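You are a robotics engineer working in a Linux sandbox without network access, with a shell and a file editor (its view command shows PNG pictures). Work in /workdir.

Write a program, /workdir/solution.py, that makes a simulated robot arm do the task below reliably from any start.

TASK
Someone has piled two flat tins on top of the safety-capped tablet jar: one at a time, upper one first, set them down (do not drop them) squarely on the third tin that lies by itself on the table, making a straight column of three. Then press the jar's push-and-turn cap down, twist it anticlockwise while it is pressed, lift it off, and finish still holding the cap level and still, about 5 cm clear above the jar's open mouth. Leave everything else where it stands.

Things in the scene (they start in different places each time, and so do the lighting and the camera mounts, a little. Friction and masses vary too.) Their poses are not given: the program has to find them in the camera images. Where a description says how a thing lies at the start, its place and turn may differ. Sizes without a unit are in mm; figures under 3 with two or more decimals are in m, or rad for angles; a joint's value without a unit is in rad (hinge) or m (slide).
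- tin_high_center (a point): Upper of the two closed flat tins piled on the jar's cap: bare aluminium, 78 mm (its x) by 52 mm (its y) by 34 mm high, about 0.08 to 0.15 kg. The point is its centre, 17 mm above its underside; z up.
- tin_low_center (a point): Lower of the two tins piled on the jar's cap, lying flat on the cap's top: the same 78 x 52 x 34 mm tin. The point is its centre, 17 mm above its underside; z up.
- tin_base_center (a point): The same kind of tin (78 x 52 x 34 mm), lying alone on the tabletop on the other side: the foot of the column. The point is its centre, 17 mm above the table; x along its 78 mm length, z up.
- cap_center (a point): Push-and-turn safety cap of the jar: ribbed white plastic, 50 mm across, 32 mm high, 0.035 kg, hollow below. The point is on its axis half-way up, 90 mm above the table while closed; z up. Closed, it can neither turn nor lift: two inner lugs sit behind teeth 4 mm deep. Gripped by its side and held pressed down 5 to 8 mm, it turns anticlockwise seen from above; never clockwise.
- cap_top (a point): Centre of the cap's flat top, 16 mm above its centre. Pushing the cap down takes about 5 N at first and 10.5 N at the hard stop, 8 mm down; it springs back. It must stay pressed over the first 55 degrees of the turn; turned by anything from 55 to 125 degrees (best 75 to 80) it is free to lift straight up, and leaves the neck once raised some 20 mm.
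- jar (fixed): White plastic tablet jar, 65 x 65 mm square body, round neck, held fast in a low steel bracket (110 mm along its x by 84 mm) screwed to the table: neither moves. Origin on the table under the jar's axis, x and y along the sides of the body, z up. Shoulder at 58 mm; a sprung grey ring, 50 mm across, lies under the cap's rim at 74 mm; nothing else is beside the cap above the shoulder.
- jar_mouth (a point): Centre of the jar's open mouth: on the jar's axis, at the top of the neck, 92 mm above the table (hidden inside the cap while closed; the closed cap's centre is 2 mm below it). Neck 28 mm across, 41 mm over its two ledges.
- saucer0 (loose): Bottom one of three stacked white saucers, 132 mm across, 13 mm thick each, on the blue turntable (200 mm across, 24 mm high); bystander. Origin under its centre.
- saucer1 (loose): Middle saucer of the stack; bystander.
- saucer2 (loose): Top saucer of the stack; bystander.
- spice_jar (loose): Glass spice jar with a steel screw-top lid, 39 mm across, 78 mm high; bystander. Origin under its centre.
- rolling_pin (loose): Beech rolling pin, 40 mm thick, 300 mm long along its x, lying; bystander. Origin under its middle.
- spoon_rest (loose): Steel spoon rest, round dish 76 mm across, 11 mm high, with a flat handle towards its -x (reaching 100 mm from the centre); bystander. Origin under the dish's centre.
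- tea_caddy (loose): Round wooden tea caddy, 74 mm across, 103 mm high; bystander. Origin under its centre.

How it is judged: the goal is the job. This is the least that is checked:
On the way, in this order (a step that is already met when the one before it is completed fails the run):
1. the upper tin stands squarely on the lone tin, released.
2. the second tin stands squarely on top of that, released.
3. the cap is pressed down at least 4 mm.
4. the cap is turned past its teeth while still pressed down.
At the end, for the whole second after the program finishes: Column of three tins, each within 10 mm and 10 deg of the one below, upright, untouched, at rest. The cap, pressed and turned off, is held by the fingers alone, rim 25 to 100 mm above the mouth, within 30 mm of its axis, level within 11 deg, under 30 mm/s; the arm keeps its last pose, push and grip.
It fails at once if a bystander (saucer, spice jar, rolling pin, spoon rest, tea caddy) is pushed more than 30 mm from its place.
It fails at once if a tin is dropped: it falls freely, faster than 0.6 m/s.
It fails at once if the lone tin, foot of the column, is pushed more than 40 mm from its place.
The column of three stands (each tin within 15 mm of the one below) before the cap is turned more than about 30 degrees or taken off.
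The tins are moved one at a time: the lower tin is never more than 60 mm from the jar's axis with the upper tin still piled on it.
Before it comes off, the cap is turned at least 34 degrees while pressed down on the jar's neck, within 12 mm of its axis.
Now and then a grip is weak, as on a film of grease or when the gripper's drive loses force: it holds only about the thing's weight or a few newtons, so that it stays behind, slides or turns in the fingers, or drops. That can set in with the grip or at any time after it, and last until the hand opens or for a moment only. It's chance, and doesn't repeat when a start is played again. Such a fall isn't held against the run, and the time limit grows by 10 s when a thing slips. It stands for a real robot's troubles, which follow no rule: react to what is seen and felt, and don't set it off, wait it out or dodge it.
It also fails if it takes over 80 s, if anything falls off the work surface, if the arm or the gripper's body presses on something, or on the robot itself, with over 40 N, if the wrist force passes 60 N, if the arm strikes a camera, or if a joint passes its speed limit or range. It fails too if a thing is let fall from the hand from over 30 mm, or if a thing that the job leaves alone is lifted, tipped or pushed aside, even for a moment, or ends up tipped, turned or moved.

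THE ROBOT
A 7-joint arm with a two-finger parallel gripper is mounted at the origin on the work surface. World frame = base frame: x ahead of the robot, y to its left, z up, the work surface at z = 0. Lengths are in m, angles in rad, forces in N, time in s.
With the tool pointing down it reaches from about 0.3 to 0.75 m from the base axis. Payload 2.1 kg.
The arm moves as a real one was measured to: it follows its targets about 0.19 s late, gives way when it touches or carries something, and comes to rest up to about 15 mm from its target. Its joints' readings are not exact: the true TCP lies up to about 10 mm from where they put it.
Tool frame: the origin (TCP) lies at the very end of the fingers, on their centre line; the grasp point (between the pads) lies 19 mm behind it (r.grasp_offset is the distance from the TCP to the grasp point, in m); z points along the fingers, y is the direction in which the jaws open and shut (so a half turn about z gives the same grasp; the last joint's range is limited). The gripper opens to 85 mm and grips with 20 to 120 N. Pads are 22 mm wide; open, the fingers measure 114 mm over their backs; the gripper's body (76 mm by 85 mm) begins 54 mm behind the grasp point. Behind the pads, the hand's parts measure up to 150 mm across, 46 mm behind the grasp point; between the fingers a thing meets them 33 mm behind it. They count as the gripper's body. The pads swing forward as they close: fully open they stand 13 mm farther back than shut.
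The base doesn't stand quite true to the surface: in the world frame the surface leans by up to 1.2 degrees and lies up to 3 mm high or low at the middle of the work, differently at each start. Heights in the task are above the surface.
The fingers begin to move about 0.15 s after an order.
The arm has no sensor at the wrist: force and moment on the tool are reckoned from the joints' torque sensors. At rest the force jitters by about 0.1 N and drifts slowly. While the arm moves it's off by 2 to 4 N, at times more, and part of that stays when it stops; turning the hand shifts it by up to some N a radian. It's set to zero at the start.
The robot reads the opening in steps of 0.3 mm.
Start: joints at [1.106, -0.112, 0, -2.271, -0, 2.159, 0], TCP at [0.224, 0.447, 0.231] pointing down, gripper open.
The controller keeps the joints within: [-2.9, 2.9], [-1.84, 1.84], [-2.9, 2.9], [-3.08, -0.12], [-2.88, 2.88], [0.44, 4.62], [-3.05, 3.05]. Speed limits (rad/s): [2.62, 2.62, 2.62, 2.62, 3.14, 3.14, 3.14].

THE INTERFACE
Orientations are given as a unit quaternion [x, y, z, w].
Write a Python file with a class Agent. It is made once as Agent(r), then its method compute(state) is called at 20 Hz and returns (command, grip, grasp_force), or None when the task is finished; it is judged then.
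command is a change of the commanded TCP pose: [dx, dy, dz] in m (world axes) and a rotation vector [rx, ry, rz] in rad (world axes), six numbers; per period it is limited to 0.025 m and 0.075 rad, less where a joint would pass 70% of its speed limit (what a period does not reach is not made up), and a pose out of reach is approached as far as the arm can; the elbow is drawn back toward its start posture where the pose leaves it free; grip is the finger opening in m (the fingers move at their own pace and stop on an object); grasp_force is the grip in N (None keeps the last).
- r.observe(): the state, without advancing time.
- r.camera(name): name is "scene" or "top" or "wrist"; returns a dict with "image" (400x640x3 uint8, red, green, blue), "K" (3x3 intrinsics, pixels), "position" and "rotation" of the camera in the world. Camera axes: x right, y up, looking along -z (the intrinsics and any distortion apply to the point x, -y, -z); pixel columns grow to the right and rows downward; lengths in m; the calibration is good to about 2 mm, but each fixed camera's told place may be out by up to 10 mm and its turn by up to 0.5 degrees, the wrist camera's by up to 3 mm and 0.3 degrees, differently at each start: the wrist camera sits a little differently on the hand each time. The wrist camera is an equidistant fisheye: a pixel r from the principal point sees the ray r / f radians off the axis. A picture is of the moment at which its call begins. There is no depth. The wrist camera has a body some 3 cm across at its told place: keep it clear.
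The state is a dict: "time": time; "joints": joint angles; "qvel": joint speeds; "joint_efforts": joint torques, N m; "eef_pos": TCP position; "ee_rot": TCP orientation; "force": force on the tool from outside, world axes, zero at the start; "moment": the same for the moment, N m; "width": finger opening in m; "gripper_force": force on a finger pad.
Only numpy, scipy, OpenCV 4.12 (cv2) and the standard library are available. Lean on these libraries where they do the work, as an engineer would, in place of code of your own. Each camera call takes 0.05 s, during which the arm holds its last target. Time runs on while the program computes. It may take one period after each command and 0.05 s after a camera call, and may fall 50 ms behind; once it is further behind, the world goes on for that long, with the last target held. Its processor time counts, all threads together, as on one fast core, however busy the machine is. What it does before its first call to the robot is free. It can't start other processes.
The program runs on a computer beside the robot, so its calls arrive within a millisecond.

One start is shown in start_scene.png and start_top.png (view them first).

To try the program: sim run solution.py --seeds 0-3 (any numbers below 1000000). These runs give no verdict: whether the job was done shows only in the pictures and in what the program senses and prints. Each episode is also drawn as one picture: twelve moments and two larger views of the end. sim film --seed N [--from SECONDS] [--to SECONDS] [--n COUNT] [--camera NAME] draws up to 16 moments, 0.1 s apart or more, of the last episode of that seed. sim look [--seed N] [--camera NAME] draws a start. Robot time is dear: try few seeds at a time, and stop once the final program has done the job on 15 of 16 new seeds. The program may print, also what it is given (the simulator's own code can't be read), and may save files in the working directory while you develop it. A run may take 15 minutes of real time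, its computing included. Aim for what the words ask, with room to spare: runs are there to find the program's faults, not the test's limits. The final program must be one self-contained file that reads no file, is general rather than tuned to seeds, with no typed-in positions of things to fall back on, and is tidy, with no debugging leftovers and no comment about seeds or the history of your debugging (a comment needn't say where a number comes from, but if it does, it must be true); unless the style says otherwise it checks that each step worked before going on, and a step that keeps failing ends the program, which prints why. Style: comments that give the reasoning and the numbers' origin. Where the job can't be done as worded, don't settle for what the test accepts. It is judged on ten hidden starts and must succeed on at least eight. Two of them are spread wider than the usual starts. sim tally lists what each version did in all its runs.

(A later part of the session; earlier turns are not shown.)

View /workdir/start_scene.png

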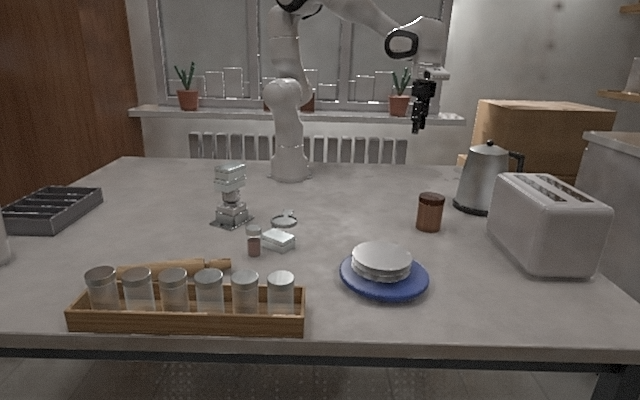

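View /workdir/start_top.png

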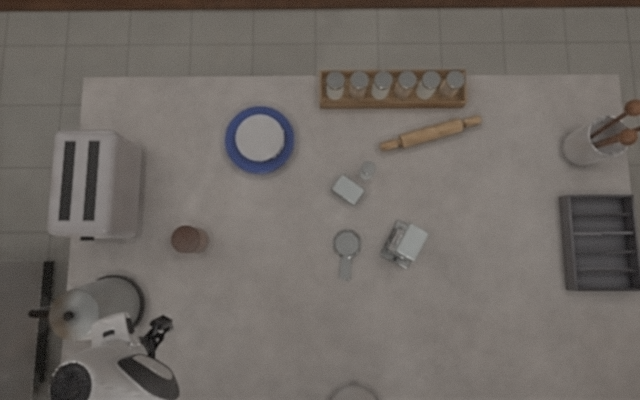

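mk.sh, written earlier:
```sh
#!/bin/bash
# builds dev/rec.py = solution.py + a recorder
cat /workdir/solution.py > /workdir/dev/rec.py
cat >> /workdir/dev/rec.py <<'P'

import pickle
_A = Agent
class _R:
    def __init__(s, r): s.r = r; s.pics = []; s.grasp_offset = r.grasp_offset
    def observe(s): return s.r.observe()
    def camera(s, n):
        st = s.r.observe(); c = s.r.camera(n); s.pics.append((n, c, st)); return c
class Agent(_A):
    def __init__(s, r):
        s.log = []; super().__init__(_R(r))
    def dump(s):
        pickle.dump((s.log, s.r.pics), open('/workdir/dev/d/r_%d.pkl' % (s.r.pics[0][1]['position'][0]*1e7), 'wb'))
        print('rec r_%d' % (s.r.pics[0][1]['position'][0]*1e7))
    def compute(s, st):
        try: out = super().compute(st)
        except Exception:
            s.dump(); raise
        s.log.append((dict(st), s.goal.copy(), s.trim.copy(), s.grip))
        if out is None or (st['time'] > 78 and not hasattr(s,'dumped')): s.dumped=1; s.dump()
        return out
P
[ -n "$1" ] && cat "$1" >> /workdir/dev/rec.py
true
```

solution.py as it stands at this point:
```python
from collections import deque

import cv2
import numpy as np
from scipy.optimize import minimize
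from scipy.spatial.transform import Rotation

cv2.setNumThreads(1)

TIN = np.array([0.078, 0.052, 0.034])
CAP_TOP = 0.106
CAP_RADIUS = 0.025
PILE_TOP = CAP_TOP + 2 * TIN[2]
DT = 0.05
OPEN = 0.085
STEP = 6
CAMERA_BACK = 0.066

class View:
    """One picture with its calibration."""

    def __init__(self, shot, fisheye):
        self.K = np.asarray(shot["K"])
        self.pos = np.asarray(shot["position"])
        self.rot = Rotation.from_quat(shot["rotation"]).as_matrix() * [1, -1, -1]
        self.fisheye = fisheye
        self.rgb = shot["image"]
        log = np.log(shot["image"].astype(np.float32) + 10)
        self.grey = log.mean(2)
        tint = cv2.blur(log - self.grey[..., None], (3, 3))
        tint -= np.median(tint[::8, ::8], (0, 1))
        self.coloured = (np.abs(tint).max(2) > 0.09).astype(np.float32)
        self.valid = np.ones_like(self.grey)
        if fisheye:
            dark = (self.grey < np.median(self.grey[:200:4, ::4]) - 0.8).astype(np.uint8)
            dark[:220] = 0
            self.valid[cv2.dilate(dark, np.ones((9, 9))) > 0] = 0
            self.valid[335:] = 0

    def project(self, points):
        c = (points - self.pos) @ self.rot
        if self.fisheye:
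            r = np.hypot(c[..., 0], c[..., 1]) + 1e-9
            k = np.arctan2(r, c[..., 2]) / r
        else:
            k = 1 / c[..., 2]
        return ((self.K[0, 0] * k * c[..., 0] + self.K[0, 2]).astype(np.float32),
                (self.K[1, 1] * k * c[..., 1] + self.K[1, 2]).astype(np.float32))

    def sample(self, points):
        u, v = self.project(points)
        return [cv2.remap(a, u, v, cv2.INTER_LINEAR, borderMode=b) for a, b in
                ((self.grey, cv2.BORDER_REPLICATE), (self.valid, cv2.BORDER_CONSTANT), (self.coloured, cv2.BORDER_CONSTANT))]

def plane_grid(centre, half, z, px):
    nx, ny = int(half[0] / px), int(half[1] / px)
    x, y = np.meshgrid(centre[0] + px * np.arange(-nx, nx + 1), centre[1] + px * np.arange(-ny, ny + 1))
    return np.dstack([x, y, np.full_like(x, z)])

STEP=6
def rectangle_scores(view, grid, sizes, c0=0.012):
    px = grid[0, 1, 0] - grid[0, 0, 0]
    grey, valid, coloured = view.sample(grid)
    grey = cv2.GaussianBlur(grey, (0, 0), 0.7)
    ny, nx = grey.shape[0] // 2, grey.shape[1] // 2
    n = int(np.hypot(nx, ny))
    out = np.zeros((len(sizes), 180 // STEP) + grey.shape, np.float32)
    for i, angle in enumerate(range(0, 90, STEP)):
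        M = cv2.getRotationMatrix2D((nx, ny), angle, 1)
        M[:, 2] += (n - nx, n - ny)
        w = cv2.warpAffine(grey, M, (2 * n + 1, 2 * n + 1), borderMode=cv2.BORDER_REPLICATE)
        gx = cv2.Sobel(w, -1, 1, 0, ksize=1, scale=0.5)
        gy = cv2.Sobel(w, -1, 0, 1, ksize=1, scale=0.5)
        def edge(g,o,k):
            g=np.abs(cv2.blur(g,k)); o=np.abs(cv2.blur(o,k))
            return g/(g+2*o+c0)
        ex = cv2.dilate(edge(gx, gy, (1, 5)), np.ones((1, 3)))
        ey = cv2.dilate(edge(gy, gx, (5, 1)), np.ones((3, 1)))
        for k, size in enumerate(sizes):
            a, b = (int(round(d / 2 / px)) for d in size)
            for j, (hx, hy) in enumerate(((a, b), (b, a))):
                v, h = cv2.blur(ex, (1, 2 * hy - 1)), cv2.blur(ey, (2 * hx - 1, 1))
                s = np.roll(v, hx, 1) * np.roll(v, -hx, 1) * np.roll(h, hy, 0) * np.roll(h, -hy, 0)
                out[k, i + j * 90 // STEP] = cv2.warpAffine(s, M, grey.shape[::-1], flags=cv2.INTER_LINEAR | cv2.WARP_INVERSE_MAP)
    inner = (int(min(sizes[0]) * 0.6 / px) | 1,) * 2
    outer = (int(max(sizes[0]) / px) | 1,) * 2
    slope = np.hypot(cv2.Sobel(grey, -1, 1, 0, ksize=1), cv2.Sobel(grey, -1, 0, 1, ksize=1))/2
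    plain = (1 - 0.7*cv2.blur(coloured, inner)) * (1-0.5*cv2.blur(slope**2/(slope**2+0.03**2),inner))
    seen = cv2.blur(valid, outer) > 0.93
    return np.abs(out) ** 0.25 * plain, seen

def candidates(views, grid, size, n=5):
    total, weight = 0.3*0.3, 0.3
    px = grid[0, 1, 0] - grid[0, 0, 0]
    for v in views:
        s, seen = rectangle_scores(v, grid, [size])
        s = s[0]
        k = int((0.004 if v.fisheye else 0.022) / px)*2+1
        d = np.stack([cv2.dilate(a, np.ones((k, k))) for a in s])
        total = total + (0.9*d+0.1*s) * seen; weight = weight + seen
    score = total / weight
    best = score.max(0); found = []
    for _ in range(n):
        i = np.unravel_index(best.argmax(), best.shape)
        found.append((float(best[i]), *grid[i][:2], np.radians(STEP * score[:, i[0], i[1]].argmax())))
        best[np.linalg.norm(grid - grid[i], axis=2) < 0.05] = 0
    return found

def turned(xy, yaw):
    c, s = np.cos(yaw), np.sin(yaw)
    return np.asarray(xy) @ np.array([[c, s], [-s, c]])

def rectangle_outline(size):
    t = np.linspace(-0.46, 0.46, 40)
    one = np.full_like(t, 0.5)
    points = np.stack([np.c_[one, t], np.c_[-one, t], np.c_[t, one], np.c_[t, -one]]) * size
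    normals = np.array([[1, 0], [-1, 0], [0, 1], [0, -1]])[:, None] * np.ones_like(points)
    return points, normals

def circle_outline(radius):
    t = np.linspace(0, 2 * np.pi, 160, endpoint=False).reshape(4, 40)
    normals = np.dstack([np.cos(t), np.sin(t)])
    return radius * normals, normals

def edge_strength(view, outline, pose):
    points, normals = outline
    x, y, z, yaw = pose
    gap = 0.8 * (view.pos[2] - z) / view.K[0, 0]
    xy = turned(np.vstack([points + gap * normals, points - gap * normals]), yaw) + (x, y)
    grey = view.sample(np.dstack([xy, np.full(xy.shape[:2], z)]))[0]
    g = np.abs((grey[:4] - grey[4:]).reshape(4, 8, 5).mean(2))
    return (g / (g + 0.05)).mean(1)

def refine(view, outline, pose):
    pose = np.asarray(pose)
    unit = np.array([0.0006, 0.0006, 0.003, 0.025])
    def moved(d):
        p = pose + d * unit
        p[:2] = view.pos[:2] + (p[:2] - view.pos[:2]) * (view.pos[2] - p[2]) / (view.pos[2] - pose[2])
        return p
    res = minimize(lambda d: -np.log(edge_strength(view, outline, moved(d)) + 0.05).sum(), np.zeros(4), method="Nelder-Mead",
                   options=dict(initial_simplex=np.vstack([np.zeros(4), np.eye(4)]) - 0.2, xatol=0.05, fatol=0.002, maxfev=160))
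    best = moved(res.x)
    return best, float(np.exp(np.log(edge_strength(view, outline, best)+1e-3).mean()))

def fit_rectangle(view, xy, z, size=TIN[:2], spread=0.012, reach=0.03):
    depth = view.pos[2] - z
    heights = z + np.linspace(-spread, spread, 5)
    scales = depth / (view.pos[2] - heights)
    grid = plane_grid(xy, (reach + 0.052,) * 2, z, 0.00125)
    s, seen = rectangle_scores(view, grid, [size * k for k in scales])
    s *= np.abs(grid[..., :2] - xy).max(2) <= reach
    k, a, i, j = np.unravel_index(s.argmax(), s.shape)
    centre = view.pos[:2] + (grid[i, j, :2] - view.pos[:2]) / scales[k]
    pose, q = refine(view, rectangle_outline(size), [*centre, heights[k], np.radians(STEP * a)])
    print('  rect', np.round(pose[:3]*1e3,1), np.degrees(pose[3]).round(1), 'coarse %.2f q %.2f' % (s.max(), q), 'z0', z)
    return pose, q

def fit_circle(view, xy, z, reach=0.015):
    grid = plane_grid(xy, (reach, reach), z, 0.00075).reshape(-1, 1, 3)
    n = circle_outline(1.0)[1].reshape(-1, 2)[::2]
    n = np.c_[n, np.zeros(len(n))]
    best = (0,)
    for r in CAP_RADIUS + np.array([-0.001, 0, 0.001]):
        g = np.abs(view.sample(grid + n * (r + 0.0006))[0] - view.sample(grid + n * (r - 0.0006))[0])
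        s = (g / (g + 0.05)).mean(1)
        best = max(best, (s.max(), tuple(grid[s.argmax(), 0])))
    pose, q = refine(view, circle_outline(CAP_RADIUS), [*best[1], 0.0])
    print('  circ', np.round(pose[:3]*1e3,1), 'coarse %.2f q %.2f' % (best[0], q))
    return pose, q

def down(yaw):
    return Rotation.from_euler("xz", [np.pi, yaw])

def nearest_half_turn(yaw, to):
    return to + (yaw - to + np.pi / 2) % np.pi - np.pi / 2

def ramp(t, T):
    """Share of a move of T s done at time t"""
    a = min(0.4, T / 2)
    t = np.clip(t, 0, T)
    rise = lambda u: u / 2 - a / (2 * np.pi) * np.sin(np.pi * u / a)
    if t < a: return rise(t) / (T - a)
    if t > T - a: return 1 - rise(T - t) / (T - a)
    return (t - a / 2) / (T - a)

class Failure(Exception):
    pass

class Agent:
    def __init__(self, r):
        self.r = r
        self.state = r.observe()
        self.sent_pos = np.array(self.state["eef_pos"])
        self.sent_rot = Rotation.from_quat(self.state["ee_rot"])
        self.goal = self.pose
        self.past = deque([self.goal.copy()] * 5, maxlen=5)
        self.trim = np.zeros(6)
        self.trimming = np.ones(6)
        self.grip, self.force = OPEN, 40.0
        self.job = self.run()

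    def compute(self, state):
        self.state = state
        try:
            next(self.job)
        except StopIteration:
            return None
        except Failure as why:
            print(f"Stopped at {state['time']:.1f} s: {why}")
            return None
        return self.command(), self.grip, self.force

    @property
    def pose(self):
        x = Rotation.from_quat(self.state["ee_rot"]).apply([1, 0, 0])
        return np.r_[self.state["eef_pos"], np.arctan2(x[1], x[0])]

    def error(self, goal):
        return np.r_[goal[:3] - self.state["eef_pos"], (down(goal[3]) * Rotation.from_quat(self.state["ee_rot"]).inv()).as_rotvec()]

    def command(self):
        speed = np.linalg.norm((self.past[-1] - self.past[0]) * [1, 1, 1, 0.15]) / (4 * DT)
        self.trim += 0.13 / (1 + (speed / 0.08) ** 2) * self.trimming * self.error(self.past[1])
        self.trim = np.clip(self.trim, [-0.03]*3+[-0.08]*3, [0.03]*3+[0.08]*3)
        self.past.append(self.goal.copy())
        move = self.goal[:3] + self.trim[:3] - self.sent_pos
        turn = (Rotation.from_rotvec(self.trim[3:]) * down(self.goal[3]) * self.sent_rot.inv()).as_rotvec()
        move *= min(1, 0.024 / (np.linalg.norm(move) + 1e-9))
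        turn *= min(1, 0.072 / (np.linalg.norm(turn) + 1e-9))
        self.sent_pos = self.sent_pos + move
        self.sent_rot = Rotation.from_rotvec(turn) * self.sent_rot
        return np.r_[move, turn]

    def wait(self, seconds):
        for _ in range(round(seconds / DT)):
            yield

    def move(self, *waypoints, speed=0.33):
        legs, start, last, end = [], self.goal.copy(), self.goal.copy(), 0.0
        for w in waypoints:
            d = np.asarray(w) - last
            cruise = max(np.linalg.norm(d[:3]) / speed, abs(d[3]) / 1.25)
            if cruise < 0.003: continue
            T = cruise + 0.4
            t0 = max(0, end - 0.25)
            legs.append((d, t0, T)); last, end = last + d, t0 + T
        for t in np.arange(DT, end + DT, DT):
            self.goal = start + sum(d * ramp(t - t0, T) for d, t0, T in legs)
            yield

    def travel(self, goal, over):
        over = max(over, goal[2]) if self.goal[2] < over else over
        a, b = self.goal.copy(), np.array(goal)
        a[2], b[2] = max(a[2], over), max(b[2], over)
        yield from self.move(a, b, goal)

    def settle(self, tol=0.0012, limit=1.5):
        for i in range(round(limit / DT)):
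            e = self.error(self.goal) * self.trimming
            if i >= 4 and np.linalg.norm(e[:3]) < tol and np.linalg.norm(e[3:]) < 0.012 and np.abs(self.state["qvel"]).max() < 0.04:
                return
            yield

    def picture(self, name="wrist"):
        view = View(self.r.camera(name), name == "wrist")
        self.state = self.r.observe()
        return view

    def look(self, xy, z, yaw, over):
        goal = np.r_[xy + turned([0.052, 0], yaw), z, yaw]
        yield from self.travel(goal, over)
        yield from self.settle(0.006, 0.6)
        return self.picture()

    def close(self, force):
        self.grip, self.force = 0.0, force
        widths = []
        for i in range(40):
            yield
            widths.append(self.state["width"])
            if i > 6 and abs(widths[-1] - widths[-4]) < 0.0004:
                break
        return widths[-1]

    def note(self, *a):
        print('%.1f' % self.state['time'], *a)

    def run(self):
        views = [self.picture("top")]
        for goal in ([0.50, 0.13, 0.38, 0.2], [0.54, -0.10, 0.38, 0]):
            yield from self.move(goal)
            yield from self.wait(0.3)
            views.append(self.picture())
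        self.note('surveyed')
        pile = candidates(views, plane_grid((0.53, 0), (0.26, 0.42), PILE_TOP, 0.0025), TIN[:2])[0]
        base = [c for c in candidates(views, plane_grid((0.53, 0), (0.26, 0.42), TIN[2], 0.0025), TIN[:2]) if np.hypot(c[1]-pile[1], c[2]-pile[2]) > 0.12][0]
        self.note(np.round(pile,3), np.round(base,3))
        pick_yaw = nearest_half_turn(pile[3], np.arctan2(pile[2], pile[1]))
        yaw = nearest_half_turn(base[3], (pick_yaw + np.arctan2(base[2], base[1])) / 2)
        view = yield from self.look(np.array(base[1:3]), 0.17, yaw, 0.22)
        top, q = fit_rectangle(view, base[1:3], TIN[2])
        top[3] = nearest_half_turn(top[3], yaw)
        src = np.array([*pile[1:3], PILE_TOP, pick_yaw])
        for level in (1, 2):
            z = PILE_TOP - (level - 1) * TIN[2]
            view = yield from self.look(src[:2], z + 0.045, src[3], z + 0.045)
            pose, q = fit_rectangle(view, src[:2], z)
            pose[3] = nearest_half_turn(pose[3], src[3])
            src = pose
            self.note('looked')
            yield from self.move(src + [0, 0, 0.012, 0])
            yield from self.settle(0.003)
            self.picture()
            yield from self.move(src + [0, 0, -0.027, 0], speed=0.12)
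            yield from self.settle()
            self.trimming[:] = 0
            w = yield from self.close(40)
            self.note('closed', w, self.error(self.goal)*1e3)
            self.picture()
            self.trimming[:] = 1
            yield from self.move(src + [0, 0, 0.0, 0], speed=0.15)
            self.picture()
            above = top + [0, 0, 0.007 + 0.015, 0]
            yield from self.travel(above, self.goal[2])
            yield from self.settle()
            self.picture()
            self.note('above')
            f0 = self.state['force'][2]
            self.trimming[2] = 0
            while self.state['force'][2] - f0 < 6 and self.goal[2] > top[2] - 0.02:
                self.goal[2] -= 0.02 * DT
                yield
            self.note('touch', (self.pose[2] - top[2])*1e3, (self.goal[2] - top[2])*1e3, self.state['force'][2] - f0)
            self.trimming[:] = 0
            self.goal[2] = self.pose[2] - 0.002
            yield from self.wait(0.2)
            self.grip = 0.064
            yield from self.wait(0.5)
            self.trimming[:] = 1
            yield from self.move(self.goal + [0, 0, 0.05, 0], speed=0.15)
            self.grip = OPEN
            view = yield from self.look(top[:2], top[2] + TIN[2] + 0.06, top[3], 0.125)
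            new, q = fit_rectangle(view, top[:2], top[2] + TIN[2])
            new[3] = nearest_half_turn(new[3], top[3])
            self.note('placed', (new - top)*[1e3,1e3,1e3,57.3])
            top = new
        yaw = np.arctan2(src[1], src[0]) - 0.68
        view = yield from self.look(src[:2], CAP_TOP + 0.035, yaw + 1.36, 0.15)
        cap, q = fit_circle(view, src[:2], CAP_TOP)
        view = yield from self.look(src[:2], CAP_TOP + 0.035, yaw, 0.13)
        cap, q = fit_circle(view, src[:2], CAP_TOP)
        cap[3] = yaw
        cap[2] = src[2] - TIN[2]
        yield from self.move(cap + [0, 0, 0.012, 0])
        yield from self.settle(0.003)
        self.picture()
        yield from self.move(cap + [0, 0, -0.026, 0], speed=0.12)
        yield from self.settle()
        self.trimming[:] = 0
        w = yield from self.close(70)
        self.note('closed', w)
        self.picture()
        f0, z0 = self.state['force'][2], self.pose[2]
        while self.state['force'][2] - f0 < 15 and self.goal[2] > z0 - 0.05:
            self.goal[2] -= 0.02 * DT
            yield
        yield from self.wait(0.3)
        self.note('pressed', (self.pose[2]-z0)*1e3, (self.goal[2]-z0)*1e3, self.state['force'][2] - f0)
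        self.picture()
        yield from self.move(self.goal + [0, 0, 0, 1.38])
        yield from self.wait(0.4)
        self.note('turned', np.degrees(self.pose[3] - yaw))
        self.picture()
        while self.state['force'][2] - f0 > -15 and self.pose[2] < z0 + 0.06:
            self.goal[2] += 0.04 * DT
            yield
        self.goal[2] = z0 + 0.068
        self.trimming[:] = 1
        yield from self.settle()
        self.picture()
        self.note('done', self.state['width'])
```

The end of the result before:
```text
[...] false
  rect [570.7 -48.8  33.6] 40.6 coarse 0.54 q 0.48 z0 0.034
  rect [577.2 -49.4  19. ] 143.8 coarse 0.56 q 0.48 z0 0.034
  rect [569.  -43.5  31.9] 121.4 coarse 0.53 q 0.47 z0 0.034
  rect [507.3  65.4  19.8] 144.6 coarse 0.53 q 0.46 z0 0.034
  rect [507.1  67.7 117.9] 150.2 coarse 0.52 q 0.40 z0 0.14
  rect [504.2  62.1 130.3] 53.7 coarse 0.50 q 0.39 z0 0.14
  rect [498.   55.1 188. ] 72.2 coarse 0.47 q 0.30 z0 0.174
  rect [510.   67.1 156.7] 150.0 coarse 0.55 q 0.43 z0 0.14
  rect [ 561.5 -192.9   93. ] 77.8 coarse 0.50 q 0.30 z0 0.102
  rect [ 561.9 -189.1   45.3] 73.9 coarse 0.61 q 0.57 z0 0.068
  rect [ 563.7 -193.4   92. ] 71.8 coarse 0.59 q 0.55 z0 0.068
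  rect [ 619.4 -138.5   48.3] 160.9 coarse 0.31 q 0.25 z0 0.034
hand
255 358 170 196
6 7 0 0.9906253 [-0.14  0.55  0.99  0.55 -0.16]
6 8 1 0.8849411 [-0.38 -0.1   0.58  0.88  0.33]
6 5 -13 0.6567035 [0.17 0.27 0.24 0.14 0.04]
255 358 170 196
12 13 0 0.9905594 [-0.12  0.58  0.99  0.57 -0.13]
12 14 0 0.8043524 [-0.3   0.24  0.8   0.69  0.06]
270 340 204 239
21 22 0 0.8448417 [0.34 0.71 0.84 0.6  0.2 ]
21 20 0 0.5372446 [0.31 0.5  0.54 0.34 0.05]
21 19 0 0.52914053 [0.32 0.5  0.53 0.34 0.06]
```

```bash
cd /workdir; cp solution.py dev/v0.py; cat > solution.py <<'E'
"""Stack the two tins from the jar on the lone tin, then open the push-and-turn cap.

Seeing: tins and cap are grey on a grey table, so they are found by their outlines. A picture
is resampled onto the level plane in which a top face must lie; there the face has its true
size. A survey gives candidates; each is confirmed and measured by the wrist camera from
straight above, where errors of the joint readings are shared by camera and fingers and cancel.

Moving: the arm is soft and sticks short of its target, so a PI loop trims the command by the
measured pose. Heights are never trusted to the millimetre: things are set down by touch.

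Poses are arrays [x, y, z, yaw]; for a thing, the centre of its top face. Units: m, rad, N, s.
The job is a generator that yields once per control period.
"""
from collections import deque

import cv2
import numpy as np
from scipy.optimize import minimize
from scipy.spatial.transform import Rotation

cv2.setNumThreads(1)

# Sizes from the task description.
TIN_FACE = np.array([0.078, 0.052])
TIN_HEIGHT = 0.034
CAP_RADIUS = 0.025
CAP_TOP = 0.106
PILE_TOP = CAP_TOP + 2 * TIN_HEIGHT
CAP_LIFT = 0.068        # closed rim at 74 mm, mouth at 92 mm, 50 mm clear above that
TURN = np.radians(78)   # "best 75 to 80"
RETURN = np.radians(62)  # takes a cap that is still locked (0 to 55 deg) into the free 55 to 125

DT = 0.05
LAG = 0.19              # the arm follows its targets this late
OPEN = 0.085
RELEASE = 0.063         # 5 mm a side: the spice jar can stand close beside the column
GRIP_DEPTH = 0.025      # TCP below a top face: the tips stay 7 mm or more above whatever is below
LOOK_OFFSET = 0.052     # the camera is 66 mm behind the TCP along tool x: nearly above the thing
MAX_REACH = 0.74
YAW_RANGE = 2.3         # hand yaw either side of the arm's bearing; the last joint allows 3.05
ANGLE_STEP = 6          # degrees between the rectangle orientations that are tried
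GOOD_FIT = 0.52         # outline quality: tins and cap scored over 0.6, other things under 0.5


class Failure(Exception):
    """The job cannot go on."""


class Slip(Exception):
    """The grip did not hold."""


# ---------------------------------------------------------------- geometry

def turned(xy, yaw):
    c, s = np.cos(yaw), np.sin(yaw)
    return np.asarray(xy) @ np.array([[c, s], [-s, c]])


def raised(pose, dz):
    return np.asarray(pose) + [0, 0, dz, 0]


def apart(a, b):
    return np.hypot(a[0] - b[0], a[1] - b[1])


def bearing(pose):
    return np.arctan2(pose[1], pose[0])


def pointing_down(yaw):
    return Rotation.from_euler("xz", [np.pi, yaw])


def nearest_half_turn(yaw, to):
    return to + (yaw - to + np.pi / 2) % np.pi - np.pi / 2


def grasp_yaw(pose, prefer):
    """Of the two hand yaws that grip a tin across its width, the reachable one nearest `prefer`."""
    spare = YAW_RANGE - np.pi / 2
    return nearest_half_turn(pose[3], np.clip(prefer, bearing(pose) - spare, bearing(pose) + spare))


def progress(t, duration, ramp):
    """Share of a move done at time t: steady speed between two cosine-shaped ramps."""
    def ramped(u):
        return u / 2 - ramp / (2 * np.pi) * np.sin(np.pi * u / ramp)

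    t = np.clip(t, 0, duration)
    cruise = duration - ramp
    if t < ramp:
        return ramped(t) / cruise
    if t > cruise:
        return 1 - ramped(duration - t) / cruise
    return (t - ramp / 2) / cruise


# ---------------------------------------------------------------- vision

class View:
    """One picture with its calibration."""

    def __init__(self, shot, fisheye):
        self.K = np.asarray(shot["K"])
        self.pos = np.asarray(shot["position"])
        self.rot = Rotation.from_quat(shot["rotation"]).as_matrix() * [1, -1, -1]
        self.fisheye = fisheye
        # In log brightness an edge has the same contrast under dim and bright light.
        log = cv2.log(shot["image"].astype(np.float32) + 10)
        self.grey = cv2.transform(log, np.full((1, 3), 1 / 3))
        tint = cv2.blur(log[..., 0] - log[..., 2], (3, 3))
        self.coloured = (np.abs(tint - np.median(tint[::8, ::8])) > 0.18).astype(np.float32)
        self.valid = np.ones_like(self.grey)
        if fisheye:
            # The black fingers reach up to about row 245, the palm to about row 340.
            dark = (self.grey < np.median(self.grey[:200:4, ::4]) - 0.8).astype(np.uint8)
            dark[:220] = 0
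            self.valid[cv2.dilate(dark, np.ones((9, 9))) > 0] = 0
            self.valid[335:] = 0

    def project(self, points):
        c = (points - self.pos) @ self.rot
        if self.fisheye:
            r = np.hypot(c[..., 0], c[..., 1]) + 1e-9
            k = np.arctan2(r, c[..., 2]) / r
        else:
            k = 1 / c[..., 2]
        return ((self.K[0, 0] * k * c[..., 0] + self.K[0, 2]).astype(np.float32),
                (self.K[1, 1] * k * c[..., 1] + self.K[1, 2]).astype(np.float32))

    def brightness(self, points):
        return cv2.remap(self.grey, *self.project(points), cv2.INTER_LINEAR, borderMode=cv2.BORDER_REPLICATE)

    def masks(self, points):
        u, v = self.project(points)
        return [cv2.remap(mask, u, v, cv2.INTER_LINEAR) for mask in (self.valid, self.coloured)]

    def at_height(self, pose, z):
        """The pose slid along its line of sight to height z."""
        k = (self.pos[2] - z) / (self.pos[2] - pose[2])
        return np.r_[self.pos[:2] + k * (pose[:2] - self.pos[:2]), z, pose[3]]


def plane_grid(centre, half, z, pitch):
    nx, ny = (int(h / pitch) for h in half)
    x, y = np.meshgrid(centre[0] + pitch * np.arange(-nx, nx + 1), centre[1] + pitch * np.arange(-ny, ny + 1))
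    return np.dstack([x, y, np.full_like(x, z)])


def edge_map(across, along, run):
    """0..1: a step that keeps its sign over a short run. Saturates, so faint edges count too."""
    g = np.abs(cv2.blur(across, run))
    return g / (g + 2 * np.abs(cv2.blur(along, run)) + 0.012)


def rectangle_scores(view, grid, sizes):
    """Score [size, orientation, row, column] of a plain grey rectangle, and where the view sees it."""
    pitch = grid[0, 1, 0] - grid[0, 0, 0]
    grey = cv2.GaussianBlur(view.brightness(grid), (0, 0), 0.7)
    ny, nx = grey.shape[0] // 2, grey.shape[1] // 2
    n = int(np.hypot(nx, ny))
    scores = np.zeros((len(sizes), 180 // ANGLE_STEP) + grey.shape, np.float32)
    for i, angle in enumerate(range(0, 90, ANGLE_STEP)):
        # Turn the picture, not the rectangle: the sums along its sides are then box filters.
        M = cv2.getRotationMatrix2D((nx, ny), angle, 1)
        M[:, 2] += (n - nx, n - ny)
        upright = cv2.warpAffine(grey, M, (2 * n + 1, 2 * n + 1), borderMode=cv2.BORDER_REPLICATE)
        gx = cv2.Sobel(upright, -1, 1, 0, ksize=1, scale=0.5)
        gy = cv2.Sobel(upright, -1, 0, 1, ksize=1, scale=0.5)
        ex = cv2.dilate(edge_map(gx, gy, (1, 5)), np.ones((1, 3)))
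        ey = cv2.dilate(edge_map(gy, gx, (5, 1)), np.ones((3, 1)))
        for k, size in enumerate(sizes):
            a, b = (round(d / 2 / pitch) for d in size)
            for j, (hx, hy) in enumerate(((a, b), (b, a))):
                v, h = cv2.blur(ex, (1, 2 * hy - 1)), cv2.blur(ey, (2 * hx - 1, 1))
                # A product, so that all four sides must be there.
                sides = np.roll(v, hx, 1) * np.roll(v, -hx, 1) * np.roll(h, hy, 0) * np.roll(h, -hy, 0)
                scores[k, i + j * 90 // ANGLE_STEP] = cv2.warpAffine(
                    sides, M, grey.shape[::-1], flags=cv2.INTER_LINEAR | cv2.WARP_INVERSE_MAP)
    valid, coloured = view.masks(grid)
    inner = (int(0.6 * min(sizes[0]) / pitch) | 1,) * 2
    slope = (cv2.Sobel(grey, -1, 1, 0, ksize=1) ** 2 + cv2.Sobel(grey, -1, 0, 1, ksize=1) ** 2) / 4
    plain = (1 - 0.7 * cv2.blur(coloured, inner)) * (1 - 0.5 * cv2.blur(slope / (slope + 0.03 ** 2), inner))
    seen = cv2.blur(valid, (int(max(sizes[0]) / pitch) | 1,) * 2) > 0.93
    return np.sqrt(np.sqrt(np.abs(scores))) * plain, seen


def tin_candidates(views, centre, half, z, avoid=(), count=4):
    """Likeliest poses of a tin's top at height z, best first, outside the (pose, radius) of `avoid`.

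    Only a face that really is at that height falls on the same spot in all the views.
    """
    pitch = 0.0025
    grid = plane_grid(centre, half, z, pitch)
    total, weight = 0.3 * 0.3, 0.3      # a weak low prior, so that several views outvote one
    for view in views:
        (score,), seen = rectangle_scores(view, grid, [TIN_FACE])
        # The fixed camera may be out by 10 mm and 0.5 deg from 1.25 m; wrist views agree closely.
        slack = np.ones((2 * int((0.004 if view.fisheye else 0.022) / pitch) + 1,) * 2)
        total = total + (0.9 * np.stack([cv2.dilate(s, slack) for s in score]) + 0.1 * score) * seen
        weight = weight + seen
    score = total / weight
    best = score.max(0)
    for pose, radius in avoid:
        best[np.linalg.norm(grid[..., :2] - pose[:2], axis=2) < radius] = 0
    found = []
    for _ in range(count):
        i, j = np.unravel_index(best.argmax(), best.shape)
        found.append(np.r_[grid[i, j], np.radians(ANGLE_STEP * score[:, i, j].argmax())])
        best[np.linalg.norm(grid - grid[i, j], axis=2) < 0.05] = 0
    return found


def rectangle_outline(size):
    """Points and outward normals, [side, sample, xy]; the rounded corners are left out."""
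    t = np.linspace(-0.46, 0.46, 40)
    e = np.full_like(t, 0.5)
    points = np.stack([np.c_[e, t], np.c_[-e, t], np.c_[t, e], np.c_[t, -e]]) * size
    return points, np.array([[1, 0], [-1, 0], [0, 1], [0, -1]])[:, None] * np.ones_like(points)


def circle_outline(radius):
    t = np.linspace(0, 2 * np.pi, 160, endpoint=False).reshape(4, 40)
    normals = np.dstack([np.cos(t), np.sin(t)])
    return radius * normals, normals


def outline_quality(view, outline, pose):
    """0..1: geometric mean, over the outline's four parts, of the brightness step across it."""
    points, normals = outline
    gap = 0.8 * (view.pos[2] - pose[2]) / view.K[0, 0] * normals     # 0.8 pixel to either side
    xy = turned(np.vstack([points + gap, points - gap]), pose[3]) + pose[:2]
    grey = view.brightness(np.dstack([xy, np.full(xy.shape[:2], pose[2])]))
    step = np.abs((grey[:4] - grey[4:]).reshape(4, 8, 5).mean(2))
    return np.exp(np.log((step / (step + 0.05)).mean(1) + 1e-3).mean())


def refine(view, outline, pose):
    """Sub-pixel fit. Height is free as well: it follows from the apparent size."""
    def moved(d):
        return view.at_height(pose + d * [0.0006, 0.0006, 0, 0.025], pose[2] + 0.003 * d[2])

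    simplex = np.vstack([np.zeros(4), np.eye(4)]) - 0.2
    result = minimize(lambda d: -outline_quality(view, outline, moved(d)), np.zeros(4), method="Nelder-Mead",
                      options={"initial_simplex": simplex, "xatol": 0.05, "fatol": 0.0005, "maxfev": 160})
    return moved(result.x), -result.fun


def fit_tin(view, guess, reach=0.035):
    """Pose and quality of a tin's top near `guess`; quality 0 if its size says another height."""
    depth = view.pos[2] - guess[2]
    heights = guess[2] + depth * np.linspace(-0.08, 0.06, 5)
    grid = plane_grid(guess, (reach + 0.052,) * 2, guess[2], 0.00125)
    score, _ = rectangle_scores(view, grid, [TIN_FACE * depth / (view.pos[2] - z) for z in heights])
    score *= np.abs(grid[..., :2] - guess[:2]).max(2) <= reach
    k, a, i, j = np.unravel_index(score.argmax(), score.shape)
    start = view.at_height(np.r_[grid[i, j], np.radians(ANGLE_STEP * a)], heights[k])
    pose, quality = refine(view, rectangle_outline(TIN_FACE), start)
    # The fit takes the outer or the inner edge of the bevel; the inner one looks 4 % farther.
    # So allow for half of that, and give the expected height the same weight as the seen one.
    off = pose[2] + 0.02 * depth - guess[2]
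    print('   tin', np.round(pose[:3] * 1e3, 1), 'yaw %.1f q %.2f off %.1f' % (np.degrees(pose[3]), quality, off * 1e3))  # DEV
    if abs(off) > 0.010 + 0.04 * depth:
        quality = 0.0
    pose[3] = nearest_half_turn(pose[3], guess[3])
    return view.at_height(pose, guess[2] + off / 2), quality


def fit_cap(view, guess, reach=0.02):
    """Pose and quality of the cap's top near `guess`; quality 0 if its size says another height."""
    depth = view.pos[2] - guess[2]
    centres = plane_grid(guess, (reach, reach), guess[2], 0.0008).reshape(-1, 1, 3)
    t = np.linspace(0, 2 * np.pi, 60, endpoint=False)
    ring = np.c_[np.cos(t), np.sin(t), 0 * t]
    radii = CAP_RADIUS + 0.0006 * np.arange(-2, 4)
    grey = np.stack([view.brightness(centres + r * ring) for r in radii])
    step = np.abs(grey[2:] - grey[:-2])
    score = (step / (step + 0.05)).mean(2)
    k, i = np.unravel_index(score.argmax(), score.shape)
    start = view.at_height(np.r_[centres[i, 0], 0], view.pos[2] - depth * CAP_RADIUS / radii[k + 1])
    pose, quality = refine(view, circle_outline(CAP_RADIUS), start)
    off = pose[2] - guess[2]
    print('   cap', np.round(pose[:3] * 1e3, 1), 'q %.2f off %.1f' % (quality, off * 1e3))  # DEV
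    if abs(off) > 0.018:
        quality = 0.0
    pose[3] = guess[3]
    return view.at_height(pose, guess[2] + off / 2), quality


class Witness:
    """The look of a held thing's near side. The camera rides on the hand, so it must not move."""

    def __init__(self, view, state, half_length, half_width):
        patch = np.array([[0.006 - half_length, -half_width, -GRIP_DEPTH], [-half_length, half_width, -0.005]])
        u, v = view.project(Rotation.from_quat(state["ee_rot"]).apply(patch) + state["eef_pos"])
        self.columns = slice(int(u.min()), int(u.max()))
        self.top, self.bottom = int(v.min()), int(v.max())
        self.template = self.detail(view)[self.top:self.bottom]

    def detail(self, view):
        grey = view.grey[:, self.columns]
        return cv2.GaussianBlur(grey, (0, 0), 1.0) - cv2.GaussianBlur(grey, (0, 0), 3.0)

    def has_moved(self, view, margin=25):
        """The pads fix the thing sideways; sliding or tipping moves it up or down the picture."""
        strip = self.detail(view)[self.top - margin:self.bottom + margin]
        match = cv2.matchTemplate(strip, self.template, cv2.TM_CCOEFF_NORMED)[:, 0]
        in_place = match[margin - 2:margin + 3].max()      # 2 pixels are about 3 mm of sliding
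        print('   witness', match.argmax() - margin, '%.2f %.2f' % (in_place, match.max()))  # DEV
        return in_place < max(0.3, match.max() - 0.05)


# ---------------------------------------------------------------- motion

class Arm:
    """Tracks `goal`, a pose of the downward-pointing hand, and offers the basic motions."""

    def __init__(self, r):
        self.r = r
        self.state = r.observe()
        self.sent_pos = np.array(self.state["eef_pos"])
        self.sent_rot = Rotation.from_quat(self.state["ee_rot"])
        x_axis = self.sent_rot.apply([1, 0, 0])
        self.goal = np.r_[self.sent_pos, bearing(x_axis)]
        self.history = deque([np.r_[self.state["time"], self.goal]], maxlen=12)
        self.trim = np.zeros(6)
        self.trimmed = np.ones(6)       # axes under PI control; those in contact are left soft
        self.last_error = np.zeros(6)
        self.grip, self.grip_force = OPEN, 40.0
        self.held_width = None

    def error(self, goal):
        turn = pointing_down(goal[3]) * Rotation.from_quat(self.state["ee_rot"]).inv()
        return np.r_[goal[:3] - self.state["eef_pos"], turn.as_rotvec()]

    @property
    def pose(self):
        return self.goal - self.error(self.goal)[[0, 1, 2, 5]]

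    @property
    def push(self):
        """Upward force on the hand. Its zero wanders, so only changes mean anything."""
        return self.state["force"][2]

    def command(self):
        now = self.state["time"]
        self.history.append(np.r_[now, self.goal])
        times, *tracks = np.array(self.history).T
        due, earlier = (np.array([np.interp(t, times, x) for x in tracks]) for t in (now - LAG, now - 2 * LAG))
        # The arm is compared with where it is due by now. That estimate is poor in fast moves,
        # so the gains fade with speed. At rest they leave some 60 deg of phase margin at LAG.
        speed = max(np.linalg.norm((due - other) * [1, 1, 1, 0.15]) for other in (earlier, self.goal)) / LAG
        error = self.error(due)
        gain = self.trimmed / (1 + (speed / np.array([0.15, 0.15, 0.05, 0.15, 0.15, 0.05])) ** 2)
        limit = np.repeat([0.03, 0.08], 3)
        self.trim = np.clip(self.trim + gain * (0.2 * error + 0.5 * (error - self.last_error)), -limit, limit)
        self.last_error = error
        move = self.goal[:3] + self.trim[:3] - self.sent_pos
        turn = (Rotation.from_rotvec(self.trim[3:]) * pointing_down(self.goal[3]) * self.sent_rot.inv()).as_rotvec()
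        # Stay inside the per-period limits, so that the sum of the commands is the robot's target.
        move *= min(1, 0.024 / (np.linalg.norm(move) + 1e-9))
        turn *= min(1, 0.072 / (np.linalg.norm(turn) + 1e-9))
        self.sent_pos = self.sent_pos + move
        self.sent_rot = Rotation.from_rotvec(turn) * self.sent_rot
        return np.r_[move, turn], self.grip, self.grip_force

    def picture(self, camera="wrist"):
        view = View(self.r.camera(camera), fisheye=camera == "wrist")
        self.state = self.r.observe()
        return view

    def wait(self, seconds):
        for _ in range(round(seconds / DT)):
            yield

    def move(self, *waypoints, speed=0.36):
        """Straight legs; each starts as the one before slows down, which rounds the corners."""
        ramp, legs, start, end = 0.4, [], self.goal.copy(), 0.0
        last = start
        for point in waypoints:
            leg = np.asarray(point) - last
            cruise = max(np.linalg.norm(leg[:3]) / speed, abs(leg[3]) / 1.3)
            if cruise > 0.001:
                begin = max(0.0, end - 0.22)
                duration = max(cruise, 0.2) + min(ramp, max(cruise, 0.2))
                legs.append((leg, begin, duration))
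                last, end = last + leg, begin + duration
        for t in np.arange(DT, end + DT, DT):
            self.goal = start + sum(leg * progress(t - t0, T, min(ramp, T / 2)) for leg, t0, T in legs)
            yield

    def travel(self, goal, over=0.0):
        """Up, across at the greatest of the two heights and `over`, then down."""
        z = max(self.goal[2], goal[2], over)
        yield from self.move(np.r_[self.goal[:2], z, self.goal[3]], np.r_[goal[:2], z, goal[3]], goal)

    def settle(self, tolerance, limit):
        for i in range(round(limit / DT)):
            error = self.error(self.goal) * self.trimmed
            if (i >= 4 and np.linalg.norm(error[:3]) < tolerance and np.linalg.norm(error[3:]) < 0.02
                    and np.abs(self.state["qvel"]).max() < 0.06):
                return
            yield

    def look(self, pose, z, over=0.0):
        """A wrist picture from above `pose`, with the TCP at height z."""
        xy = pose[:2] + turned([LOOK_OFFSET, 0], pose[3])
        xy *= min(1, MAX_REACH / np.linalg.norm(xy))
        yield from self.travel(np.r_[xy, z, pose[3]], over)
        yield from self.settle(0.012, 0.5)
        return self.picture()

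    def grasp(self, top, width, force, opening=OPEN):
        """Grip the thing of that width whose top is at `top`. Returns the force reading before contact."""
        self.grip = opening
        yield from self.travel(raised(top, 0.006))
        yield from self.settle(0.004, 0.8)
        free = self.push
        for _ in self.move(raised(top, -GRIP_DEPTH), speed=0.1):
            if self.push - free > 10:
                raise Slip("a finger landed on something")
            yield
        yield from self.settle(0.0022, 1.0)
        free = self.push
        self.trimmed[:] = 0
        self.grip, self.grip_force = 0.0, force
        widths = []
        while len(widths) < 7 or (abs(widths[-1] - widths[-3]) > 0.0004 and len(widths) < 40):
            yield
            widths.append(self.state["width"])
        print('%.1f' % self.state['time'], 'grasp', widths[-1], self.state['gripper_force'], np.round(self.error(self.goal) * 1e3, 1))  # DEV
        if abs(widths[-1] - width) > 0.006:
            raise Slip(f"the fingers closed to {1000 * widths[-1]:.0f} mm")
        if self.state["gripper_force"] < force / 4:
            raise Slip("the fingers do not press")
        self.held_width = widths[-1]
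        return free

    def lower_to_contact(self, floor, force=4.5):
        """Go down slowly until the hand both stalls and feels `force`, or is down at `floor`.

        The force reading alone can jump by as much in free motion.
        """
        self.trimmed[2] = 0
        free, heights = self.push, deque(maxlen=4)
        while self.pose[2] > floor:
            self.goal[2] -= 0.035 * DT
            yield
            heights.append(self.pose[2])
            stalled = heights[0] - heights[-1] < 0.0012 and heights[-1] - self.goal[2] > 0.012
            if stalled:
                self.trimmed[:] = 0
            elif self.push - free < 2:
                self.trimmed[[0, 1, 3, 4, 5]] = 1
            if (stalled and self.push - free > force) or heights[-1] - self.goal[2] > 0.045:
                return

    def let_go(self, clear):
        """Take the load off, open a little, and rise straight up to height `clear`."""
        self.held_width = None
        self.trimmed[:] = 0
        self.goal[2] = self.pose[2]
        yield from self.wait(0.1)
        self.grip, self.grip_force = min(self.grip, RELEASE) or RELEASE, 40.0
        for _ in range(20):
            yield
            if self.state["width"] > self.grip - 0.002:
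                break
        self.trimmed[:] = 1
        yield from self.move(np.r_[self.goal[:2], max(clear, self.goal[2]), self.goal[3]], speed=0.2)


# ---------------------------------------------------------------- the job

class Agent:
    def __init__(self, r):
        self.arm = Arm(r)
        self.pile = None        # top of what stands on the jar
        self.column = []        # tops of the tins in the column, from the table up
        self.lost = []          # where tins fell from that are not on the jar or the column
        self.side_error = 0.0   # how far along tool y the camera sees a thing that is between the pads
        self.job = self.run()

    def compute(self, state):
        arm = self.arm
        arm.state = state
        try:
            if arm.held_width and state["width"] < arm.held_width - 0.008:
                arm.held_width = None
                self.job.throw(Slip("it left the fingers"))
            else:
                next(self.job)
        except StopIteration:
            return None
        except Failure as why:
            self.say(f"giving up: {why}")
            return None
        return arm.command()

    def say(self, text):
        print(f"{self.arm.state['time']:5.1f} s  {text}")

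    def run(self):
        yield from self.find_things()
        yield from self.build_column()
        yield from self.open_jar()

    def aim(self, top):
        """Where the hand must be, over a thing that the camera saw at `top`."""
        return top - np.r_[turned([0, self.side_error], top[3]), 0, 0]

    def safe_height(self):
        return max(self.pile[2], 3 * TIN_HEIGHT) + 0.03

    def confirm(self, candidates, z, what):
        """Look at one candidate after another until one is a tin."""
        best = (0.0, None)
        for guess in candidates:
            view = yield from self.arm.look(guess, z)
            pose, quality = fit_tin(view, guess)
            if quality > GOOD_FIT:
                return pose
            best = max(best, (quality, pose), key=lambda fit: fit[0])
        if best[0] < GOOD_FIT - 0.1:
            raise Failure(f"cannot find {what}")
        return best[1]

    def find_things(self):
        arm = self.arm
        views = [arm.picture("top")]
        # Two high views, left and right, cover the part of the table within the arm's reach.
        for station in ([0.50, 0.14, 0.38, 0.2], [0.54, -0.10, 0.38, 0.0]):
            yield from arm.move(station, speed=0.42)
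            yield from arm.wait(0.25)
            views.append(arm.picture())
        area = (0.52, 0.0), (0.27, 0.44)
        piles = tin_candidates(views, *area, PILE_TOP)
        tins = tin_candidates(views, *area, TIN_HEIGHT, avoid=[(piles[0], 0.1)])
        for tin in tins:
            tin[3] = grasp_yaw(tin, nearest_half_turn(piles[0][3], bearing(piles[0])))
        self.column = [(yield from self.confirm(tins, PILE_TOP + 0.025, "the lone tin"))]
        for pile in piles:
            pile[3] = grasp_yaw(pile, self.column[0][3])
        self.pile = yield from self.confirm(piles, PILE_TOP + 0.045, "the tins on the jar")

    # ------------------------------------------------------------ tins

    def build_column(self):
        tin = self.pile
        self.pile = raised(tin, -TIN_HEIGHT)
        for _ in range(7):
            try:
                yield from self.move_tin(tin)
            except Slip as why:
                self.say(f"slip: {why}")
                tin = yield from self.recover(tin)
            else:
                tin = yield from self.check_column(placed=True)
            if len(self.column) == 3:
                return
            if tin is None:
                tin = yield from self.next_tin()
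        raise Failure("the tins will not stack")

    def next_tin(self):
        if self.lost:
            return (yield from self.find_fallen(self.lost.pop()))
        self.pile[3] = grasp_yaw(self.pile, self.column[-1][3])
        view = yield from self.arm.look(self.pile, self.pile[2] + 0.045)
        tin, quality = fit_tin(view, self.pile)
        self.pile = raised(tin if quality > GOOD_FIT - 0.1 else self.pile, -TIN_HEIGHT)
        if quality > GOOD_FIT - 0.1:
            return tin
        return (yield from self.find_fallen(self.pile))

    def move_tin(self, tin):
        arm = self.arm
        on_table = tin[2] < 2 * TIN_HEIGHT + 0.015
        yield from arm.grasp(self.aim(tin), TIN_FACE[1], 40.0, 0.070 if on_table else OPEN)
        # The pads centre the tin sideways; lengthways and in height it stays where it was gripped.
        hand = arm.pose
        ahead = turned(tin[:2] - hand[:2], -hand[3])[0]
        above_bottom = hand[2] - (tin[2] - TIN_HEIGHT)
        witness = Witness(arm.picture(), arm.state, TIN_FACE[0] / 2, 0.02)
        arm.trimmed[:] = 1
        yield from arm.move(raised(arm.goal, 0.03), speed=0.15)
        if witness.has_moved(arm.picture()):
            yield from arm.lower_to_contact(hand[2])
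            raise Slip("the tin stays behind")

        below = self.column[-1]
        below[3] = grasp_yaw(below, hand[3])
        seat = self.aim(below) - np.r_[turned([ahead, 0], below[3]), -above_bottom, 0]
        # 0.14 m leaves the tin's underside 25 mm above the tallest bystander.
        over = max(arm.goal[2], 0.14, self.safe_height() if on_table else 0)
        yield from arm.travel(np.r_[seat[:2], over, seat[3]])
        # The column's height is only known to some 15 mm, and a tin that has slid hangs lower.
        shifted = witness.has_moved(arm.picture())
        yield from arm.move(raised(seat, 0.05 if shifted else 0.028), speed=0.25)
        yield from arm.settle(0.004, 0.8)
        shifted |= witness.has_moved(arm.picture())
        if shifted:
            # It may have tipped as well: the lightest grip and a firmer push lay it flat.
            self.say("the tin has shifted in the fingers")
            arm.grip_force = 20.0
        yield from arm.lower_to_contact(seat[2] - 0.025, 11.0 if shifted else 4.5)
        self.released = arm.pose
        print('%.1f' % arm.state['time'], 'touch', np.round((arm.pose - seat) * 1e3, 1), 'ahead %.1f' % (ahead * 1e3))  # DEV
        if not shifted:
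            below[2] = arm.pose[2] - above_bottom
        yield from arm.let_go(below[2] + TIN_HEIGHT + 0.03)

    def check_column(self, placed):
        """Look at the column after a tin has left the hand near it. Returns a tin to be set straight."""
        arm = self.arm
        below = self.column[-1]
        view = yield from arm.look(below, max(below[2] + TIN_HEIGHT + 0.05, 0.13))
        arm.grip = OPEN
        steps = range(1, -len(self.column), -1)
        fits = []
        for step in steps:
            fits.append((*fit_tin(view, raised(below, step * TIN_HEIGHT)), step))
            if fits[-1][1] > GOOD_FIT:
                break
        top, quality, step = max(fits, key=lambda fit: fit[1])
        if quality < GOOD_FIT - 0.1:
            raise Failure("cannot make out the column")
        top = view.at_height(top, below[2] + step * TIN_HEIGHT)
        if step < 1:
            # The tin is not on top, and it may have taken another one with it.
            self.lost += [below.copy() for _ in range(1 - step)]
            del self.column[len(self.column) + step - 1:]
            if self.column and not self.square(top, self.column[-1]):
                self.say("the column was knocked")
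                return top
            self.column.append(top)
            return None
        if placed:
            self.side_error = np.clip(turned(top[:2] - self.released[:2], -top[3])[1], -0.005, 0.005)
        self.say(f"tin {len(self.column) + 1} is {1000 * apart(top, below):.1f} mm and "
                 f"{np.degrees(abs(top[3] - below[3])):.1f} deg from the one below")
        if not self.square(top, below):
            return top
        self.column.append(top)
        return None

    @staticmethod
    def square(top, below):
        """Two thirds of the allowed 10 mm and 10 deg; the rest is for the measurement."""
        return apart(top, below) < 0.0065 and abs(nearest_half_turn(top[3], below[3]) - below[3]) < np.radians(6.5)

    def recover(self, source):
        """After a slip, find out where the tin is. Returns it, or None if it is stacked or lost."""
        arm = self.arm
        where = arm.pose
        yield from arm.let_go(max(source[2] + 0.02, 0.13))
        if apart(where, source) < 0.07 and apart(source, self.column[-1]) > 0.05:
            view = yield from arm.look(source, max(source[2] + 0.045, 0.13),
                                       self.safe_height() if apart(source, self.pile) < 0.2 else 0)
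            tin, quality = fit_tin(view, source)
            if quality > GOOD_FIT - 0.05:
                return tin
        if apart(where, self.column[-1]) < 0.11:
            return (yield from self.check_column(placed=False))
        self.lost.append(where)
        return None

    def find_fallen(self, near):
        """Search the table around the place where a tin was lost."""
        arm = self.arm
        arm.grip = OPEN
        views = []
        for side in (0.06, -0.06):
            station = np.r_[near[:2] + turned([-0.02, side], bearing(near)), 0, bearing(near)]
            views.append((yield from arm.look(station, 0.32)))
        tins = tin_candidates(views, near, (0.18, 0.24), TIN_HEIGHT,
                              avoid=[(self.column[0], 0.045), (self.pile, 0.06)], count=3)
        for tin in tins:
            tin[3] = grasp_yaw(tin, self.column[-1][3])
        return (yield from self.confirm(tins, self.safe_height(), "the fallen tin lying flat"))

    # ------------------------------------------------------------ cap

    def open_jar(self):
        arm = self.arm
        cap, turn, maybe_free = self.pile, TURN, False
        for _ in range(5):
            cap[3] = np.clip(arm.goal[3], bearing(cap) - YAW_RANGE, bearing(cap) + YAW_RANGE - TURN)
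            view = yield from arm.look(cap, cap[2] + 0.04)
            arm.grip = OPEN
            seen, quality = fit_cap(view, cap)
            if quality < GOOD_FIT - 0.1:
                raise Failure("cannot see the cap on the jar")
            cap = seen
            try:
                free = yield from arm.grasp(self.aim(cap), 2 * CAP_RADIUS, 70.0)
                rest = arm.pose[2]
                if not maybe_free:
                    yield from self.press(free, rest)
                    # However this ends, the cap may be free: the next try pulls before it turns more.
                    maybe_free, angle, turn = True, turn, RETURN
                    yield from self.twist(angle, rest)
                witness = Witness(arm.picture(), arm.state, CAP_RADIUS, 0.014)
                if not (yield from self.pull(free, rest)):
                    maybe_free = False
                    raise Slip("the cap is still locked")
                axis = self.neck
                arm.trimmed[:] = 1
                yield from arm.move(np.r_[axis[:2], rest + CAP_LIFT, arm.goal[3]], speed=0.12)
                yield from arm.settle(0.003, 1.2)
                if not witness.has_moved(arm.picture()):
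                    self.say("done: the cap is off")
                    return
                yield from arm.move(np.r_[axis[:2], rest + 0.045, arm.goal[3]], speed=0.12)
                yield from arm.settle(0.001, 1.5)
                yield from arm.lower_to_contact(rest - 0.004)
                raise Slip("the cap shifted in the fingers and is put back")
            except Slip as why:
                self.say(f"slip: {why}")
                yield from arm.let_go(cap[2] + 0.03)
        raise Failure("the cap will not come off")

    def press(self, free, rest):
        """Push to the hard stop: 10.5 N, plus 4 N for the error of the force reading."""
        arm = self.arm
        while arm.push - free < 13 and arm.goal[2] > rest - 0.05:
            arm.goal[2] -= 0.03 * DT
            yield
            self.check_sinking(rest)
        yield from arm.wait(0.25)
        travel = rest - arm.pose[2]
        print('%.1f' % arm.state['time'], 'pressed %.1f F %.1f' % (travel * 1e3, arm.push - free))  # DEV
        if travel < 0.005:
            raise Slip(f"the cap went down only {1000 * travel:.1f} mm")

    def check_sinking(self, rest):
        if rest - self.arm.pose[2] > 0.013:     # the cap itself has only 8 mm of travel
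            raise Slip("the fingers slide down the cap")

    def yield_sideways(self):
        """The neck fixes the cap's axis: let the hand's goal drift to wherever that holds it."""
        arm = self.arm
        arm.goal[:2] += 0.15 * (arm.pose[:2] - arm.goal[:2])

    def twist(self, angle, rest):
        arm = self.arm
        start, duration = arm.goal[3], angle / 1.1 + 0.4
        for t in np.arange(DT, duration + 0.4, DT):
            arm.goal[3] = start + angle * progress(t, duration, 0.4)
            self.yield_sideways()
            if rest - arm.pose[2] < 0.0065 and arm.goal[2] > rest - 0.05:
                arm.goal[2] -= 0.03 * DT
            yield
            self.check_sinking(rest)
        print('%.1f' % arm.state['time'], 'twisted %.1f' % np.degrees(arm.pose[3] - start), np.round(arm.state['force'], 1), 'down %.1f' % ((rest - arm.pose[2]) * 1e3))  # DEV

    def pull(self, free, rest):
        """Lift until the cap has left the neck (20 mm). False if the lugs hold it back."""
        arm = self.arm
        self.neck = arm.pose
        while arm.pose[2] < rest + 0.024:
            arm.goal[2] += 0.06 * DT
            if arm.pose[2] < rest + 0.004:
                self.yield_sideways()
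                self.neck = arm.pose
            yield
            # Moving freely at this speed the arm lags by under 20 mm.
            if arm.goal[2] - arm.pose[2] > 0.036 or arm.push - free < -16:
                return False
        return True
E
dev/mk.sh; time sim run dev/rec.py --seeds 7-9
```

```text
seed 7: stopped at 0.05 s: the program stopped with an error, or used up its computing time (0.05 s)
  peaks (forces smoothed over 0.04 s; joint_speed as a share of its limit): {'wrist_N': 0.02, 'joint_speed': 0.0}
  printed:
    Traceback (most recent call last):
      File "/workdir/dev/rec.py", line 791, in compute
        s.log.append((dict(st), s.goal.copy(), s.trim.copy(), s.grip))
                                ^^^^^^
    AttributeError: 'Agent' object has no attribute 'goal'
seed 8: stopped at 0.05 s: the program stopped with an error, or used up its computing time (0.05 s)
  peaks (forces smoothed over 0.04 s; joint_speed as a share of its limit): {'wrist_N': 0.01, 'joint_speed': 0.0}
  printed:
    Traceback (most recent call last):
      File "/workdir/dev/rec.py", line 791, in compute
        s.log.append((dict(st), s.goal.copy(), s.trim.copy(), s.grip))
                                ^^^^^^
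    AttributeError: 'Agent' object has no attribute 'goal'
seed 9: stopped at 0.05 s: the program stopped with an error, or used up its computing time (0.05 s)
  peaks (forces smoothed over 0.04 s; joint_speed as a share of its limit): {'wrist_N': 0.02, 'joint_speed': 0.0}
  printed:
    Traceback (most recent call last):
      File "/workdir/dev/rec.py", line 791, in compute
        s.log.append((dict(st), s.goal.copy(), s.trim.copy(), s.grip))
                                ^^^^^^
    AttributeError: 'Agent' object has no attribute 'goal'
3 run

real	0m2.359s
user	0m0.032s
sys	0m0.008s
```

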